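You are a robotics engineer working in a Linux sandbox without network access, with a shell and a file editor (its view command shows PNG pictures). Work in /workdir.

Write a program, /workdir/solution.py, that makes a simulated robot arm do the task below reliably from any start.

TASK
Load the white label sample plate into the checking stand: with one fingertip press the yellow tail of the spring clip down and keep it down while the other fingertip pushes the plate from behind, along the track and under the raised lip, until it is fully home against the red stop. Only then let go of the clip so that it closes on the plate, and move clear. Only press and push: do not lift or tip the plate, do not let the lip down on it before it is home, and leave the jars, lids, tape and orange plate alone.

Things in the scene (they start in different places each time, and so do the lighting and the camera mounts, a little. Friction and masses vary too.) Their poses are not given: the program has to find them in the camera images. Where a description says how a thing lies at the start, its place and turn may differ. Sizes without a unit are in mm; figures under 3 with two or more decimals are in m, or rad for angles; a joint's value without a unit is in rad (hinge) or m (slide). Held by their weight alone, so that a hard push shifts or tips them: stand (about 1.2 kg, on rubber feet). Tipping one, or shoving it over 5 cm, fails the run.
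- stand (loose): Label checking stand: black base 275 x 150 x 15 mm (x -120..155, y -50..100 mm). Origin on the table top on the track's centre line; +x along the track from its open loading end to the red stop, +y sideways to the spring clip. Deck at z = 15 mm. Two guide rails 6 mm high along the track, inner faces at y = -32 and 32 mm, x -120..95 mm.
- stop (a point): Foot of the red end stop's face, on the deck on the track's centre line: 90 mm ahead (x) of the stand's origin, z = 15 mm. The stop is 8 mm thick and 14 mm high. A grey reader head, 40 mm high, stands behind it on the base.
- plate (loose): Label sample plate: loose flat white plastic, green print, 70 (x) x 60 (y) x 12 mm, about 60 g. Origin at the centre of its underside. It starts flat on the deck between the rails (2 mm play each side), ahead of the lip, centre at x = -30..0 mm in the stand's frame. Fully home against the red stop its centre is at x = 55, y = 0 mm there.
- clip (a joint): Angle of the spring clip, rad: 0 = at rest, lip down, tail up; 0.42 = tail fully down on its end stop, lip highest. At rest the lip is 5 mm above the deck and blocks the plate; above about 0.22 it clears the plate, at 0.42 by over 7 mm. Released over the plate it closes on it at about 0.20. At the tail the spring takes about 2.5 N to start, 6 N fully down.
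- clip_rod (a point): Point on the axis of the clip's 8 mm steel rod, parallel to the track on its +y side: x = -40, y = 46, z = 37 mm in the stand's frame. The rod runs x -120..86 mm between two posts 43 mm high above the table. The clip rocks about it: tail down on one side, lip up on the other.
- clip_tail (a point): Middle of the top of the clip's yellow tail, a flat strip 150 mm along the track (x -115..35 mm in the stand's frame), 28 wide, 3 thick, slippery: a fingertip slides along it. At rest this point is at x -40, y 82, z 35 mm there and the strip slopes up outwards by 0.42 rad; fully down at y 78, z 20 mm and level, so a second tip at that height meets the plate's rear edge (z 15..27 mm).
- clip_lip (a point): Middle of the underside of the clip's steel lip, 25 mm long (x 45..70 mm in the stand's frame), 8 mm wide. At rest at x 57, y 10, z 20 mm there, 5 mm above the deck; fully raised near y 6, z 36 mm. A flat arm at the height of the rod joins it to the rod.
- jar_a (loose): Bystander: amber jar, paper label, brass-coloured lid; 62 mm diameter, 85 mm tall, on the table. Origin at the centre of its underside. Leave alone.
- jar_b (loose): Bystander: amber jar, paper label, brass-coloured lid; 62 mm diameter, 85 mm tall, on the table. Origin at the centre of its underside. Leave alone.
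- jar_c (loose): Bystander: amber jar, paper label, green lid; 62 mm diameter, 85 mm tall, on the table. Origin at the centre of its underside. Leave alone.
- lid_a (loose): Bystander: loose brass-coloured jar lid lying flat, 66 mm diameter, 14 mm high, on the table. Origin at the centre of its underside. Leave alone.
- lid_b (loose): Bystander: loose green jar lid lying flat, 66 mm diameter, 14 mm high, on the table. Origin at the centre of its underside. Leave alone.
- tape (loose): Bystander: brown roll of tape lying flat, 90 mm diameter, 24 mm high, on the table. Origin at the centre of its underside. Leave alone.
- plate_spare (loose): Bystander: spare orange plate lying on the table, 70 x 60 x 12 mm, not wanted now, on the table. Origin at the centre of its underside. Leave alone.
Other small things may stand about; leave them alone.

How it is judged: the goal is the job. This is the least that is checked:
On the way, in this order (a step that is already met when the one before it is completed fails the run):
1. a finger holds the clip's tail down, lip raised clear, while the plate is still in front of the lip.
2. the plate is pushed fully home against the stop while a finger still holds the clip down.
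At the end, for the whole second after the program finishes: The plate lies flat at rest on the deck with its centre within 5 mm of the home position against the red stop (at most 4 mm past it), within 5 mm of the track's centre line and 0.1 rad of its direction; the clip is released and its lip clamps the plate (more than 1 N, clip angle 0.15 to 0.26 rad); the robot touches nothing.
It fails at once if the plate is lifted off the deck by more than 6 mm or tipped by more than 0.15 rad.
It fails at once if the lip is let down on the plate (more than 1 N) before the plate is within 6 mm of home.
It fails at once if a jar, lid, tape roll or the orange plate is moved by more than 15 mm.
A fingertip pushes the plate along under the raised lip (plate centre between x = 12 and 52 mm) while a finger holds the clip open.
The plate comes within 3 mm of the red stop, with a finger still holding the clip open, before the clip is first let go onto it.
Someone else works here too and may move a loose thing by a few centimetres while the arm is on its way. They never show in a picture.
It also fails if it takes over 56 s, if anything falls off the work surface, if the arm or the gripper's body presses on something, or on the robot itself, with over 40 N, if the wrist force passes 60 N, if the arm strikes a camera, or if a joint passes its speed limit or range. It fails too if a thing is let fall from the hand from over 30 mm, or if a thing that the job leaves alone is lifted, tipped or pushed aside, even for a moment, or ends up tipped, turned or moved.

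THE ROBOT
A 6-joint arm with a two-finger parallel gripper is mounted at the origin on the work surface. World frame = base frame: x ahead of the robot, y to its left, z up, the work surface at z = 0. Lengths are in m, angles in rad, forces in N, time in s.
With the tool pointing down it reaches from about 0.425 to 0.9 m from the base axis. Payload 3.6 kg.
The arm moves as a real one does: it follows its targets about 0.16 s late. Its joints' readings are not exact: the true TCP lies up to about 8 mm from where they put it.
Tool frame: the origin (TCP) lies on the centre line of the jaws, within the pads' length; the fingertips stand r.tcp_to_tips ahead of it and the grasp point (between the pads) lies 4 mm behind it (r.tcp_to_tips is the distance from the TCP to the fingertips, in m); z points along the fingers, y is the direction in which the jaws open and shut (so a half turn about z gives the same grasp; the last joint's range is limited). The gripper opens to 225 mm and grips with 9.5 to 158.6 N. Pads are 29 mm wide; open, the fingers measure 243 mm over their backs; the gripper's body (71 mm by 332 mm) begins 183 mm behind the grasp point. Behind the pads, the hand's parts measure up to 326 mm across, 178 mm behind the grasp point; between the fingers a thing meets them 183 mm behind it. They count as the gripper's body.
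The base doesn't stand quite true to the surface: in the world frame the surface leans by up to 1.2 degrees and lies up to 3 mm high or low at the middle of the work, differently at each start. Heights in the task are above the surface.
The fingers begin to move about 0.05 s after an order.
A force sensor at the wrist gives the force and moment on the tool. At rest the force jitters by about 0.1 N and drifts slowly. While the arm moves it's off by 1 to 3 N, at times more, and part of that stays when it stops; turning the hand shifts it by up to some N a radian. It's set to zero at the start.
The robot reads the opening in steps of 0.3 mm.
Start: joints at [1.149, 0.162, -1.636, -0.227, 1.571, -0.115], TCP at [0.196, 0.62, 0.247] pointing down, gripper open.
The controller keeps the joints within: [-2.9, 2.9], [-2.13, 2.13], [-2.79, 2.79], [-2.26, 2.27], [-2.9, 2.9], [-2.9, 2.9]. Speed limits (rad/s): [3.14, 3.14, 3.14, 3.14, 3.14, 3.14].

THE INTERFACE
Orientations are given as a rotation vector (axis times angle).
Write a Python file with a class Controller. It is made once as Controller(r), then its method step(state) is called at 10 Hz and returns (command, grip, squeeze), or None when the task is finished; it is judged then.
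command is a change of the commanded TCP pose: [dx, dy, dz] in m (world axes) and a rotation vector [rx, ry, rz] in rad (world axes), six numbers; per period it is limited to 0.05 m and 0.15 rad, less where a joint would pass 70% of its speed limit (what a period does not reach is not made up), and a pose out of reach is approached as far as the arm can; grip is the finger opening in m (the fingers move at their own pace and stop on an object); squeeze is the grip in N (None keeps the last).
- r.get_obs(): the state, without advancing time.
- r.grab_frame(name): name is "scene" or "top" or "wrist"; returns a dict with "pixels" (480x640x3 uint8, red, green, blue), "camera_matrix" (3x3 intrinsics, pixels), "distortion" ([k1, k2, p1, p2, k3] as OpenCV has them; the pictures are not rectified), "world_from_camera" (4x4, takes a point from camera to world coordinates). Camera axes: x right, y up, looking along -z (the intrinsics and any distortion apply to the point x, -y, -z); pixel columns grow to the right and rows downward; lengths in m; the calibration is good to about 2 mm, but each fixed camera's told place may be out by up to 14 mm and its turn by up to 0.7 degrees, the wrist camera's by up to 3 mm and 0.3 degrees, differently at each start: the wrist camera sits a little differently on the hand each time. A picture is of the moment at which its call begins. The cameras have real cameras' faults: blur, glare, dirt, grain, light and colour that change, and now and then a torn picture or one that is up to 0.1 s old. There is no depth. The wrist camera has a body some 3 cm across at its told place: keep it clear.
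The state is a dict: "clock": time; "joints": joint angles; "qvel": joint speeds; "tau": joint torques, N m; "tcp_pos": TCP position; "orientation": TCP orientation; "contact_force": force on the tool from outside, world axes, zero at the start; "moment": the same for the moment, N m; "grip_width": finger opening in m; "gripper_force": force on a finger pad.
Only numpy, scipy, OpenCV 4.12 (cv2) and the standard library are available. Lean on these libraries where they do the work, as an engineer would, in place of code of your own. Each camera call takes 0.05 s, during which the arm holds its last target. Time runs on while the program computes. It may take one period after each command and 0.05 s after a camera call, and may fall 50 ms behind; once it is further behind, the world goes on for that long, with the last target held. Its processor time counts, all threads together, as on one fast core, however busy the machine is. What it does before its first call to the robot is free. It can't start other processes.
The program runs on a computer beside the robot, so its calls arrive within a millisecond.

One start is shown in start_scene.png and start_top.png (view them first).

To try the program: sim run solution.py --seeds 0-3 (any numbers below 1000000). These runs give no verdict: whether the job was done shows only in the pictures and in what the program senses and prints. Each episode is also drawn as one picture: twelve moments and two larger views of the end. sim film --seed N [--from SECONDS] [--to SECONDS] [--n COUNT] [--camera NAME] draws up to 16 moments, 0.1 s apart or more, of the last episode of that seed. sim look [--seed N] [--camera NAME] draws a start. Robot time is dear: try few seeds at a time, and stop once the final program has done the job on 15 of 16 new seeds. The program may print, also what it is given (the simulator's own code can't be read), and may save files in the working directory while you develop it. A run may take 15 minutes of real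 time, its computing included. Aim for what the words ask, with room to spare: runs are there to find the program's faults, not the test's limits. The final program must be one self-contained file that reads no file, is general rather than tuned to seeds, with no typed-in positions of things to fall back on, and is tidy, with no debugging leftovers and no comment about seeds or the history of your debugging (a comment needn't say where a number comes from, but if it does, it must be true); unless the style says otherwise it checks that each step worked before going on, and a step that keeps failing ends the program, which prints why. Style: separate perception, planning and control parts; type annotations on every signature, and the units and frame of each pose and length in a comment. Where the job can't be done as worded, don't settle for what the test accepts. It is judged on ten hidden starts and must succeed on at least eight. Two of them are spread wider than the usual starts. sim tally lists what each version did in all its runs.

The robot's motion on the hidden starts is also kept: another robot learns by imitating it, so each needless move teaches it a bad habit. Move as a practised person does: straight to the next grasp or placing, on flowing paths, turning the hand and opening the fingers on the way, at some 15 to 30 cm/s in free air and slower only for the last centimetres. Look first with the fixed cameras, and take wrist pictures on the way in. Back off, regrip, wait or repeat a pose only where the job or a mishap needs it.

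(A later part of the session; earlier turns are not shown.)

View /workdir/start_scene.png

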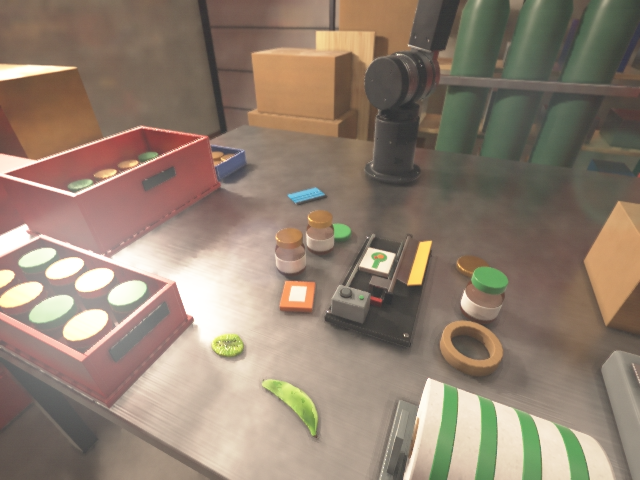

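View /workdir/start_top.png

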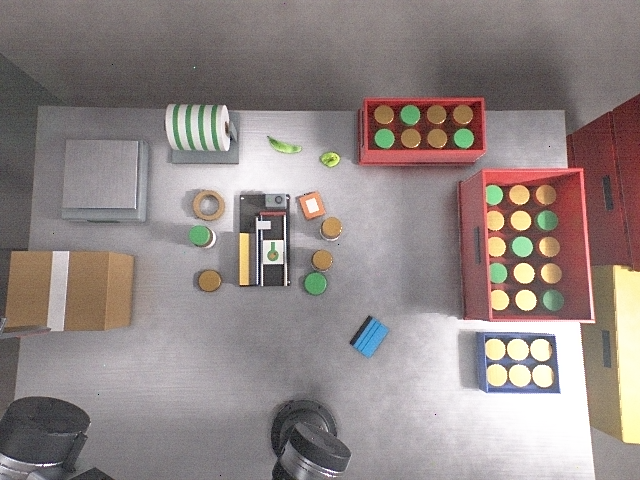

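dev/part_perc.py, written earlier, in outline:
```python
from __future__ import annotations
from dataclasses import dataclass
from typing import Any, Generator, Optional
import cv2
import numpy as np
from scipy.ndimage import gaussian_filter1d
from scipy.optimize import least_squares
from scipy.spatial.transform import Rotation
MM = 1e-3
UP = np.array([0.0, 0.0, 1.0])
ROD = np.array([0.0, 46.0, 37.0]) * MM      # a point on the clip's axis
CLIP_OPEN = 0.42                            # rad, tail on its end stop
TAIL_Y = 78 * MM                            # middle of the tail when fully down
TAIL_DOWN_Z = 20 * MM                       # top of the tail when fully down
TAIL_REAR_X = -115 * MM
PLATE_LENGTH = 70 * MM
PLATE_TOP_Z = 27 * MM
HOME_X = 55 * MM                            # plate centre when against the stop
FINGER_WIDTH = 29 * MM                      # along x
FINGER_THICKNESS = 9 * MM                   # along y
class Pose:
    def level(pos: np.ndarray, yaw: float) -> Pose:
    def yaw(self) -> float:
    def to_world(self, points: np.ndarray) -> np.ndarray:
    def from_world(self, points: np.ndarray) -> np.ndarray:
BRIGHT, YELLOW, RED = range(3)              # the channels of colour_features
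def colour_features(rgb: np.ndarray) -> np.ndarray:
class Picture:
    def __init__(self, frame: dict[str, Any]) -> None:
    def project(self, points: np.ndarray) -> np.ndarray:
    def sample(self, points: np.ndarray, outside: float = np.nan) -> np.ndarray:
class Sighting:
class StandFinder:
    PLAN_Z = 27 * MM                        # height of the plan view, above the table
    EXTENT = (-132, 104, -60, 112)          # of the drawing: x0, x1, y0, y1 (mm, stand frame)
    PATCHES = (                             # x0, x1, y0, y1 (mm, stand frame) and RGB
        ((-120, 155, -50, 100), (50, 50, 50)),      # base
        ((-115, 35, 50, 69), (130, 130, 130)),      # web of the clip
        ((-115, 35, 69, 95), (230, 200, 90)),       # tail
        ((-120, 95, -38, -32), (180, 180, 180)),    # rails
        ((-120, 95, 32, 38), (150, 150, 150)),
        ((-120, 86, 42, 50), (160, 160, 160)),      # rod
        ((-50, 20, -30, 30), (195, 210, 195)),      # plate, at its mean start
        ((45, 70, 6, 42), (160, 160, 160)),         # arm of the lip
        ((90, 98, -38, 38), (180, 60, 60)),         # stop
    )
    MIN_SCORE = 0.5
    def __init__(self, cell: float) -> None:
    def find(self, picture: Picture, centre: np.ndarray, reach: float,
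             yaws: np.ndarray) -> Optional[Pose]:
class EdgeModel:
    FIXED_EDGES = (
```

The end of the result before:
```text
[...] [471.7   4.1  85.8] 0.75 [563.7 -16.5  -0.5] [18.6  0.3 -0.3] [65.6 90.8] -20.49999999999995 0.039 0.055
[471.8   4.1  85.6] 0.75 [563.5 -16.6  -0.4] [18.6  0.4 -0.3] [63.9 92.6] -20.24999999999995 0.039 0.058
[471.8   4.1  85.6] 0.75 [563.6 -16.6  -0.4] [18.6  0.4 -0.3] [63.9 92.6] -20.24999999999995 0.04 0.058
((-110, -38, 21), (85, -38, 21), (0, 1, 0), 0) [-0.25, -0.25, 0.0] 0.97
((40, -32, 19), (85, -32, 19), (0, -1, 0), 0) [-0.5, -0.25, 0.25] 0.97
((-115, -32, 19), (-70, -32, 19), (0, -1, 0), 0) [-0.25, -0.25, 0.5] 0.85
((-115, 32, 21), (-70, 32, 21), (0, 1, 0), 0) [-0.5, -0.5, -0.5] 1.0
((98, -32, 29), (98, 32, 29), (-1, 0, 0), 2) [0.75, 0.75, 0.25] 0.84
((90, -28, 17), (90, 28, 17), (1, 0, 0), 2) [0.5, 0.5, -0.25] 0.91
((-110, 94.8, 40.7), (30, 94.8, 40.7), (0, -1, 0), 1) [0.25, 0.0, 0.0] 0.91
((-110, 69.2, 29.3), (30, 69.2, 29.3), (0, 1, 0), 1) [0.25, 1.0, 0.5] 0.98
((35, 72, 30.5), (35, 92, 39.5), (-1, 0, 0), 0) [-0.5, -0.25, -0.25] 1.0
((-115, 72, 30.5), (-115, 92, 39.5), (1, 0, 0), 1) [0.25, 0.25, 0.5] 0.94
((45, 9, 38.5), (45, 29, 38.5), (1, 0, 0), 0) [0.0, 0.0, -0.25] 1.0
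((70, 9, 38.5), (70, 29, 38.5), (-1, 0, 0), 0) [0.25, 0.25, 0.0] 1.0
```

```bash
cd /workdir; cat > dev/probe2_tail.py <<'E'
import pickle,time
class Controller:
    def __init__(s,r):
        s.r=r;s.log=[];s.W=StandFinder(.004);s.E=EdgeModel(0)
        o=r.get_obs();s.p=o['tcp_pos'].copy();s.R=Rotation.from_rotvec(o['orientation']);s.g=s.run()
    def go(s,p,R=None):
        R=R or s.R;c=np.r_[p-s.p,(R*s.R.inv()).as_rotvec()];s.p=p.copy();s.R=R;return c,.070,None
    def run(s):
        S=StandFinder(.007).find(Picture(s.r.grab_frame('top')),np.array([.6,0,0]),.3,np.radians(np.arange(-72,73,6)))
        def line(g,R,n):
            p0,R0=s.p.copy(),s.R
            for k in range(1,n+1):
                u=k/n;u=u*u*(3-2*u);yield s.go(p0+(g-p0)*u,Rotation.from_rotvec((R*R0.inv()).as_rotvec()*u)*R0)
        tool=lambda S:Rotation.from_euler('z',S.yaw)*Rotation.from_euler('x',np.pi)
        yield from line(S.to_world(np.array([-.07,.04,.2])),tool(S),25)
        yield from line(S.to_world(np.array([-.07,.04,.12])),tool(S),8)
        for i in range(3): yield s.go(s.p)
        P=Picture(s.r.grab_frame('wrist'));S=s.E.fit(P,s.W.find(P,S.pos*[1,1,0],.08,S.yaw+np.radians(np.arange(-18,19,3))));px=find_plate(P,S);s.S=S;s.px=px
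        yield from line(S.to_world(np.array([px-.035-.0145-.01,.0395,.053])),tool(S),10)
        f0=s.st['contact_force'].copy();s.ph='press'
        while s.st['contact_force'][2]-f0[2]<10 and S.from_world(s.p)[2]>.015:
            yield s.go(s.p-UP*(.003 if S.from_world(s.p)[2]>.036 else .0007))
        for i in range(5): yield s.go(s.p)
        for i in range(3): yield s.go(s.p+UP*.0003)
        f1=s.st['contact_force'].copy();ax=Rotation.from_euler('z',S.yaw).apply([1,0,0]);s.ph='push'
        while S.from_world(s.p)[0]<.012:
            x=S.from_world(s.p)[0];f=s.st['contact_force']-f0
            if x>0 and -f@ax>7: break
            yield s.go(s.p+ax*(.005 if x<-.005 else .0007)+UP*np.clip((f[2]-9)*.00005,-.0005,.0005))
        for i in range(4): yield s.go(s.p)
        s.fr=[s.r.grab_frame('wrist')];s.ph='up'
        yield from line(s.p+UP*.03-ax*.002,s.R,10)
        yield from line(s.p+UP*.06,s.R,6);s.fr.append(s.r.grab_frame('wrist'))
        pickle.dump((S.pos,S.rot,s.fr),open('/workdir/data/p2_%d.pkl'%time.time_ns(),'wb'))
    ph=None
    def step(s,st):
        s.st=st
        if s.ph: print(s.ph,round(st['clock'],2),((s.S.from_world(s.p)-UP*.008)*1e3).round(1),((s.S.from_world(st['tcp_pos'])-UP*.008)*1e3).round(1),s.S.rot.inv().apply(st['contact_force']).round(1),s.S.rot.inv().apply(st['moment']).round(2),round(st['grip_width']*1e3,1),round(s.px*1e3,1))
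        return next(s.g,None)
E
cat dev/part_perc.py dev/probe2_tail.py > dev/probe2.py; sim run dev/probe2.py --seeds 0
```

```text
seed 0: ran (14.5 s)
  peaks (forces smoothed over 0.04 s; joint_speed as a share of its limit): {'wrist_N': 34.29, 'joint_speed': 0.28}
  printed:
    press 4.8 [-64.7  39.5  42. ] [-64.1  38.7  46.5] [ 0.7 -0.7 -0.1] [ 0.05  0.03 -0.01] 70.1 -5.2
    press 4.9 [-64.7  39.5  39. ] [-64.4  39.3  43.8] [ 1.1 -0.6  0.4] [ 0.06 -0.   -0.02] 70.1 -5.2
    press 5.0 [-64.7  39.5  36. ] [-64.5  39.6  40.9] [ 1.  -0.7  0.4] [ 0.06  0.01 -0.01] 70.1 -5.2
    press 5.1 [-64.7  39.5  33. ] [-64.6  39.8  37.9] [ 0.7 -0.8  0. ] [ 0.04 -0.02 -0.02] 70.1 -5.2
    press 5.2 [-64.7  39.5  30. ] [-64.7  39.9  34.8] [ 0.9 -1.   0. ] [ 0.05  0.   -0.01] 70.1 -5.2
    press 5.3 [-64.7  39.5  27. ] [-64.6  40.   31.9] [-0.1 -1.6  2.8] [-0.19  0.46  0.05] 70.1 -5.2
    press 5.4 [-64.7  39.5  26.3] [-64.6  39.8  29.1] [-0.4 -2.1  2.6] [-0.4   0.41  0.05] 70.1 -5.2
    press 5.5 [-64.7  39.5  25.6] [-64.6  39.6  27.4] [-0.5 -3.5  3.6] [-0.72  0.49  0.05] 70.1 -5.2
    press 5.6 [-64.7  39.5  24.9] [-64.6  39.5  26.5] [-0.4 -4.   4.1] [-0.92  0.47  0.04] 70.1 -5.2
    press 5.7 [-64.7  39.5  24.2] [-64.5  39.5  25.8] [-0.3 -4.   4.4] [-0.93  0.39  0.03] 70.1 -5.2
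    press 5.8 [-64.7  39.5  23.5] [-64.4  39.5  25.2] [ 0.1 -4.   4.5] [-0.98  0.3   0.03] 70.1 -5.2
    press 5.9 [-64.7  39.5  22.8] [-64.4  39.5  24.5] [ 0.5 -4.2  4.9] [-1.01  0.2   0.02] 70.1 -5.2
    press 6.0 [-64.7  39.5  22.1] [-64.4  39.5  23.8] [ 1.  -4.   5.1] [-1.02  0.1   0.01] 70.1 -5.2
    press 6.1 [-64.7  39.5  21.4] [-64.4  39.5  23.1] [ 0.8 -3.9  5.3] [-1.01  0.07 -0.02] 70.1 -5.2
    press 6.2 [-64.7  39.5  20.7] [-64.4  39.5  22.4] [ 0.8 -4.1  5.4] [-0.99  0.08  0.02] 70.1 -5.2
    press 6.3 [-64.7  39.5  20. ] [-64.3  39.6  21.7] [ 0.7 -4.2  5.4] [-0.96  0.11 -0.  ] 70.1 -5.2
    press 6.4 [-64.7  39.5  19.3] [-64.3  39.6  21. ] [ 0.7 -4.2  5.5] [-0.95  0.11  0.01] 70.1 -5.2
    press 6.5 [-64.7  39.5  18.6] [-64.3  39.6  20.3] [ 0.6 -3.9  5.8] [-0.93  0.11  0.  ] 70.1 -5.2
    press 6.6 [-64.7  39.5  17.9] [-64.3  39.6  19.7] [ 0.7 -4.3  6.1] [-0.95  0.14  0.  ] 70.1 -5.2
    press 6.7 [-64.7  39.5  17.2] [-64.2  39.6  19. ] [ 0.8 -4.   6.3] [-0.94  0.15  0.01] 70.1 -5.2
    press 6.8 [-64.7  39.5  16.5] [-64.2  39.6  18.3] [ 0.5 -3.5  6.5] [-0.79  0.16  0.01] 70.1 -5.2
    press 6.9 [-64.7  39.5  15.8] [-64.1  39.6  17.7] [-1.4 -4.8 10.7] [-0.96  0.83  0.08] 70.1 -5.2
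    press 7.0 [-64.7  39.5  15.8] [-64.   39.6  17.2] [-7.6 -6.7 20.5] [-1.39  3.06  0.32] 70.1 -5.2
    press 7.1 [-64.7  39.5  15.8] [-63.9  39.7  17.1] [-9.5 -6.9 23.5] [-1.35  3.73  0.37] 69.8 -5.2
    press 7.2 [-64.7  39.5  15.8] [-63.9  39.7  17.1] [-9.9 -7.1 24. ] [-1.37  3.9   0.41] 69.8 -5.2
    press 7.3 [-64.7  39.5  15.8] [-63.9  39.7  17.1] [-10.   -7.2  24.2] [-1.37  3.93  0.39] 69.8 -5.2
    press 7.4 [-64.7  39.5  15.8] [-63.9  39.7  17.1] [-10.   -7.3  24.2] [-1.37  3.94  0.41] 69.8 -5.2
    press 7.5 [-64.7  39.5  16.1] [-63.9  39.7  17.1] [-9.9 -7.4 24.2] [-1.37  3.95  0.41] 69.8 -5.2
    press 7.6 [-64.7  39.5  16.4] [-63.9  39.7  17.1] [-10.   -7.3  24.3] [-1.36  3.92  0.41] 69.8 -5.2
    press 7.7 [-64.7  39.5  16.7] [-63.9  39.7  17.1] [-10.   -7.3  24.3] [-1.35  3.92  0.41] 69.8 -5.2
    push 7.8 [-59.7  39.5  17.2] [-63.9  39.7  17.1] [-9.9 -7.1 24.2] [-1.36  3.93  0.4 ] 69.8 -5.2
    push 7.9 [-54.7  39.5  17.7] [-63.1  39.9  16.8] [-15.1  -5.2  30.6] [-0.53  5.54  0.56] 69.8 -5.2
    push 8.0 [-49.7  39.5  18.2] [-59.8  40.7  16.9] [-14.8  -3.8  28.5] [0.08 5.5  0.57] 70.1 -5.2
    push 8.1 [-44.7  39.5  18.8] [-55.5  41.6  17.2] [-10.6  -1.6  21.7] [0.41 4.2  0.44] 70.1 -5.2
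    push 8.2 [-39.7  39.5  19.3] [-50.9  41.9  17.4] [-8.1 -0.9 15.9] [0.57 3.27 0.26] 70.1 -5.2
    push 8.3 [-34.7  39.5  19.7] [-46.1  41.9  17.7] [-4.1 -0.6  9.7] [0.48 1.93 0.18] 70.1 -5.2
    push 8.4 [-29.7  39.5  19.7] [-41.3  41.9  17.9] [-2.1 -0.8  5.9] [0.3  1.12 0.09] 70.1 -5.2
    push 8.5 [-24.7  39.5  19.6] [-36.4  41.8  17.9] [-2.1 -0.1  4.4] [0.29 0.99 0.07] 70.1 -5.2
    push 8.6 [-19.7  39.5  19.4] [-30.5  41.4  18.3] [-1.4 -0.6  4.1] [0.31 0.9  0.07] 70.1 -5.2
    push 8.7 [-14.7  39.5  19.2] [-24.1  40.9  18.9] [-1.2 -0.8  4.6] [0.28 0.86 0.07] 70.1 -5.2
    push 8.8 [-9.7 39.5 19. ] [-18.   40.3  19.2] [-1.2 -0.5  4.3] [0.25 0.86 0.06] 70.1 -5.2
    push 8.9 [-4.7 39.5 18.8] [-12.4  39.9  19.3] [-1.5 -1.1  4.3] [0.2  0.91 0.07] 70.1 -5.2
    push 9.0 [-4.  39.5 18.6] [-7.4 39.7 19.3] [-0.6 -1.1  4.8] [0.2  0.77 0.08] 70.1 -5.2
    push 9.1 [-3.3 39.5 18.5] [-4.8 39.5 19.2] [-1.6 -0.9  5.1] [0.16 0.93 0.07] 70.1 -5.2
    push 9.2 [-2.6 39.5 18.3] [-3.6 39.5 19. ] [-1.7 -1.1  5.1] [0.1  0.98 0.09] 70.1 -5.2
    push 9.3 [-1.9 39.5 18.1] [-2.8 39.5 18.9] [-1.9 -1.2  5.3] [0.1  1.04 0.08] 70.1 -5.2
    push 9.4 [-1.2 39.5 18. ] [-2.1 39.5 18.7] [-1.8 -1.1  5.4] [0.09 1.03 0.06] 70.1 -5.2
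    push 9.5 [-0.5 39.5 17.8] [-1.4 39.5 18.6] [-2.1 -1.2  5.2] [0.09 1.06 0.08] 70.1 -5.2
    push 9.6 [ 0.2 39.5 17.6] [-0.6 39.5 18.4] [-1.7 -1.1  5.6] [0.1  1.03 0.09] 70.1 -5.2
    push 9.7 [ 0.9 39.5 17.5] [ 0.1 39.5 18.3] [-1.9 -1.2  5.5] [0.1  1.03 0.07] 70.1 -5.2
    push 9.8 [ 1.6 39.5 17.4] [ 0.8 39.5 18.1] [-2.  -1.   5.3] [0.09 1.05 0.08] 70.1 -5.2
    push 9.9 [ 2.3 39.5 17.2] [ 1.5 39.5 18. ] [-2.1 -1.   5.5] [0.11 1.03 0.09] 70.1 -5.2
    push 10.0 [ 3.  39.5 17. ] [ 2.2 39.5 17.8] [-2.3 -1.1  6. ] [0.12 1.19 0.1 ] 70.1 -5.2
    push 10.1 [ 3.7 39.5 16.9] [ 2.9 39.5 17.7] [-3.6 -1.1  8.5] [0.19 1.66 0.14] 70.1 -5.2
    push 10.2 [ 4.4 39.5 16.9] [ 3.7 39.6 17.7] [-4.3 -1.1  9.5] [0.25 1.92 0.18] 70.1 -5.2
    push 10.3 [ 5.1 39.5 17. ] [ 4.4 39.6 17.7] [-4.3 -1.1  9.9] [0.3  1.95 0.17] 70.1 -5.2
    push 10.4 [ 5.8 39.5 17.1] [ 5.1 39.6 17.7] [-4.2 -0.7  9.1] [0.34 1.82 0.18] 70.1 -5.2
    push 10.5 [ 6.5 39.5 17.1] [ 5.7 39.6 17.7] [-3.8 -0.6  8.7] [0.37 1.76 0.16] 70.1 -5.2
    push 10.6 [ 7.2 39.5 17.1] [ 6.4 39.6 17.7] [-3.3 -0.6  8.2] [0.37 1.64 0.15] 70.1 -5.2
    push 10.7 [ 7.9 39.5 17.1] [ 7.1 39.6 17.7] [-3.3 -0.6  8. ] [0.34 1.63 0.16] 70.1 -5.2
    push 10.8 [ 8.6 39.5 17.1] [ 7.8 39.6 17.7] [-3.6 -0.9  7.9] [0.35 1.65 0.15] 70.1 -5.2
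    push 10.9 [ 9.3 39.5 17. ] [ 8.5 39.6 17.7] [-3.6 -0.7  8.3] [0.33 1.67 0.15] 70.1 -5.2
    push 11.0 [10.  39.5 17. ] [ 9.2 39.6 17.7] [-3.7 -0.7  8.2] [0.33 1.76 0.17] 70.1 -5.2
    push 11.1 [10.7 39.5 17. ] [ 9.8 39.6 17.6] [-9.4 -1.6 14. ] [0.1  3.64 0.04] 70.1 -5.2
    push 11.2 [10.7 39.5 17. ] [10.1 39.6 17.5] [-12.7  -1.7  18.2] [-0.04  4.78 -0.11] 70.1 -5.2
    push 11.3 [10.7 39.5 17. ] [10.3 39.6 17.5] [-12.4  -1.7  17.5] [ 0.04  4.71 -0.13] 70.1 -5.2
    push 11.4 [10.7 39.5 17. ] [10.4 39.6 17.6] [-12.6  -1.8  17.6] [ 0.01  4.7  -0.14] 70.1 -5.2
    push 11.5 [10.7 39.5 17. ] [10.5 39.6 17.6] [-12.7  -1.6  17.4] [-0.01  4.73 -0.14] 70.1 -5.2
    up 11.65 [10.7 39.5 17.9] [10.4 39.6 17.6] [-12.3  -1.5  17.8] [-0.    4.58 -0.14] 70.1 -5.2
    up 11.75 [10.5 39.5 20.1] [10.4 39.6 17.5] [-9.6 -1.3 18. ] [ 0.2   3.68 -0.14] 70.1 -5.2
    up 11.85 [10.3 39.5 23.5] [10.3 39.6 17.6] [-1.7  0.2 12.5] [ 0.81  0.92 -0.18] 70.1 -5.2
    up 11.95 [10.  39.5 27.6] [ 9.5 39.5 18.9] [2.8 0.6 2.9] [ 0.66 -0.46 -0.07] 70.1 -5.2
    up 12.05 [ 9.7 39.5 32. ] [ 8.8 39.3 22.6] [1.  0.4 2.5] [ 0.55 -0.09 -0.02] 70.1 -5.2
    up 12.15 [ 9.4 39.5 36.5] [ 8.7 39.3 27.8] [ 1.2 -0.2  0.1] [ 0.11  0.   -0.  ] 70.1 -5.2
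    up 12.25 [ 9.1 39.5 40.5] [ 8.6 39.3 33.1] [ 0.8 -0.3  0.3] [ 0.05 -0.02 -0.01] 70.1 -5.2
    up 12.35 [ 8.9 39.5 43.9] [ 8.9 39.3 38.1] [ 1.1 -0.4  0.4] [ 0.05 -0.01 -0.  ] 70.1 -5.2
    up 12.45 [ 8.7 39.5 46.2] [ 8.9 39.3 42.3] [ 0.6 -0.7  0.9] [ 0.05 -0.01 -0.01] 70.1 -5.2
    up 12.55 [ 8.6 39.5 47. ] [ 8.9 39.3 45.2] [ 0.9 -0.5  0.9] [ 0.05 -0.   -0.03] 70.1 -5.2
    up 12.65 [ 8.6 39.5 51.5] [ 8.7 39.5 47.1] [ 1.  -0.5 -0.2] [ 0.04 -0.   -0.01] 70.1 -5.2
    up 12.75 [ 8.6 39.5 62.6] [ 8.3 39.5 50.5] [ 0.5 -1.  -1.2] [ 0.06 -0.   -0.  ] 70.1 -5.2
    up 12.85 [ 8.6 39.4 77. ] [ 8.4 39.5 58.8] [ 0.5 -0.8 -1.1] [ 0.05  0.   -0.  ] 70.1 -5.2
    up 12.95 [ 8.5 39.4 91.5] [ 8.6 39.5 71.3] [ 1.  -1.1  0.1] [ 0.04 -0.01 -0.  ] 70.1 -5.2
    up 13.05 [  8.5  39.4 102.6] [ 8.9 39.6 85.2] [ 1.2 -0.9  1. ] [ 0.05 -0.01 -0.02] 70.1 -5.2
    up 13.15 [  8.5  39.4 107. ] [ 9.1 39.6 97.4] [ 1.5 -0.7  1.9] [ 0.05 -0.   -0.02] 70.1 -5.2
seed 0 drawn, picture: /workdir/pics/film_5_0.png
1 run
```

View /workdir/pics/film_5_0.png

```bash
cd /workdir; cat > dev/t2.py <<'E'
import sys,pickle,glob,time;sys.path.insert(0,'dev')
from part_perc import *
p,R,fr=pickle.load(open(sorted(glob.glob('data/p2*'))[-1],'rb'));S=Pose(p,R);ims=[]
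for f,a in zip(fr,(.42,.2)):
    P=Picture(f);E=EdgeModel(a);r=E.fit(P,S);print(r and S.from_world(r.pos)*1e3,E.dbg[2:],r and find_plate(P,r))
    im=cv2.resize(f['pixels'][:400,170:490],None,fx=3,fy=3,interpolation=cv2.INTER_CUBIC)
    for u in P.project((r or S).to_world(E.points)): cv2.circle(im,tuple(((u-[170,0])*3+1).round().astype(int)),2,(0,0,255),-1)
    ims.append(im)
cv2.imwrite('pics/z.png',np.hstack(ims)[...,::-1])
E
python3 dev/t2.py
```

View /workdir/pics/z.png

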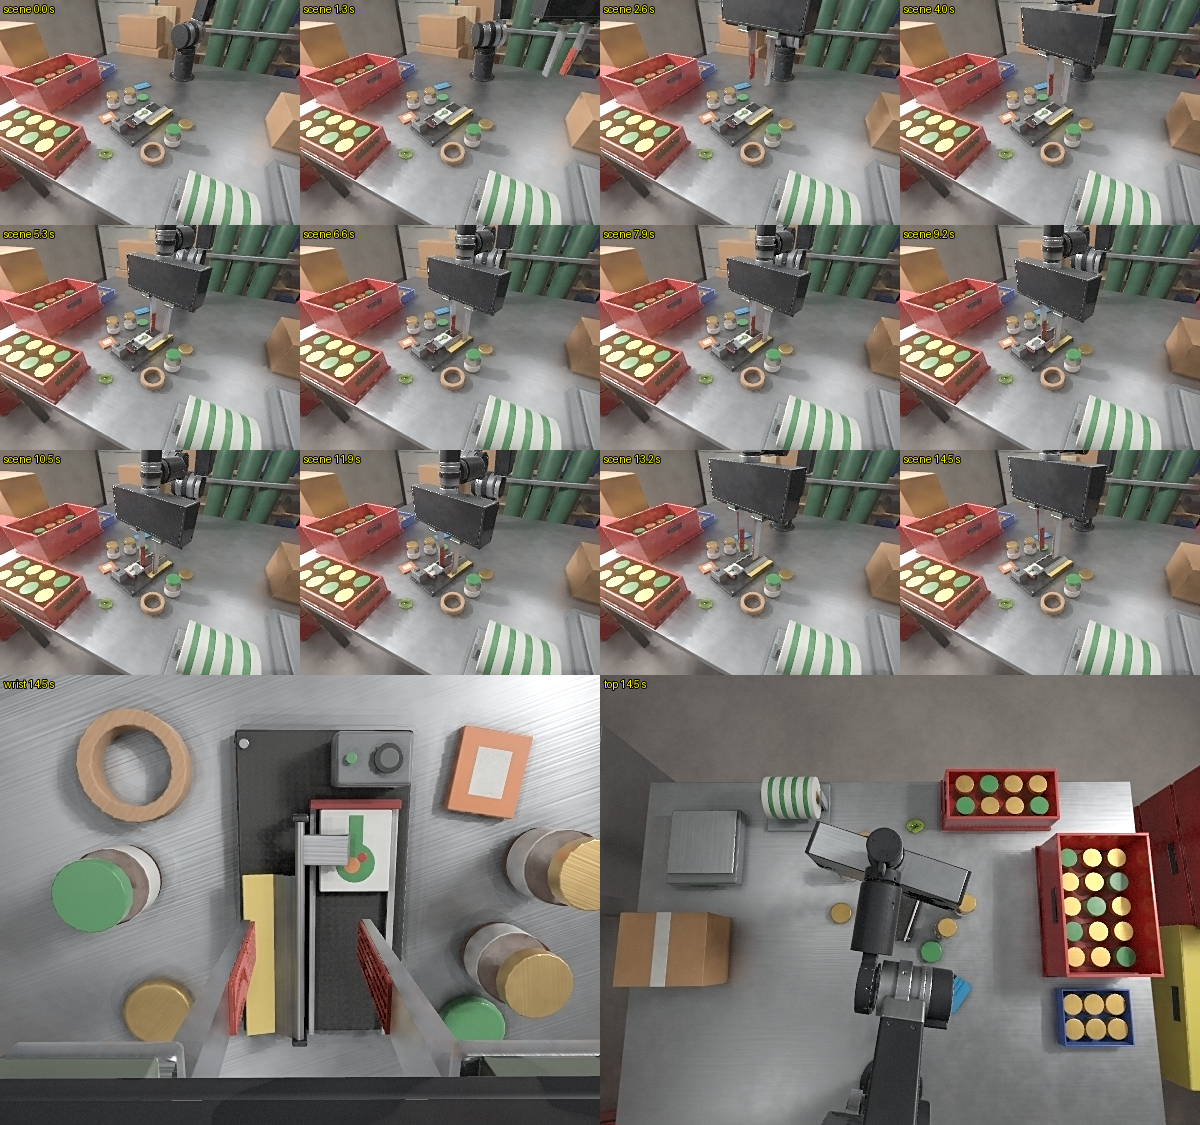

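```text
None (np.float64(0.6885245901639344), np.float64(0.3496932515337423)) None
[ 0.91749799 -0.29170412  0.13844653] (np.float64(0.9344262295081968), np.float64(0.6196319018404908)) 0.05525000000000012
```

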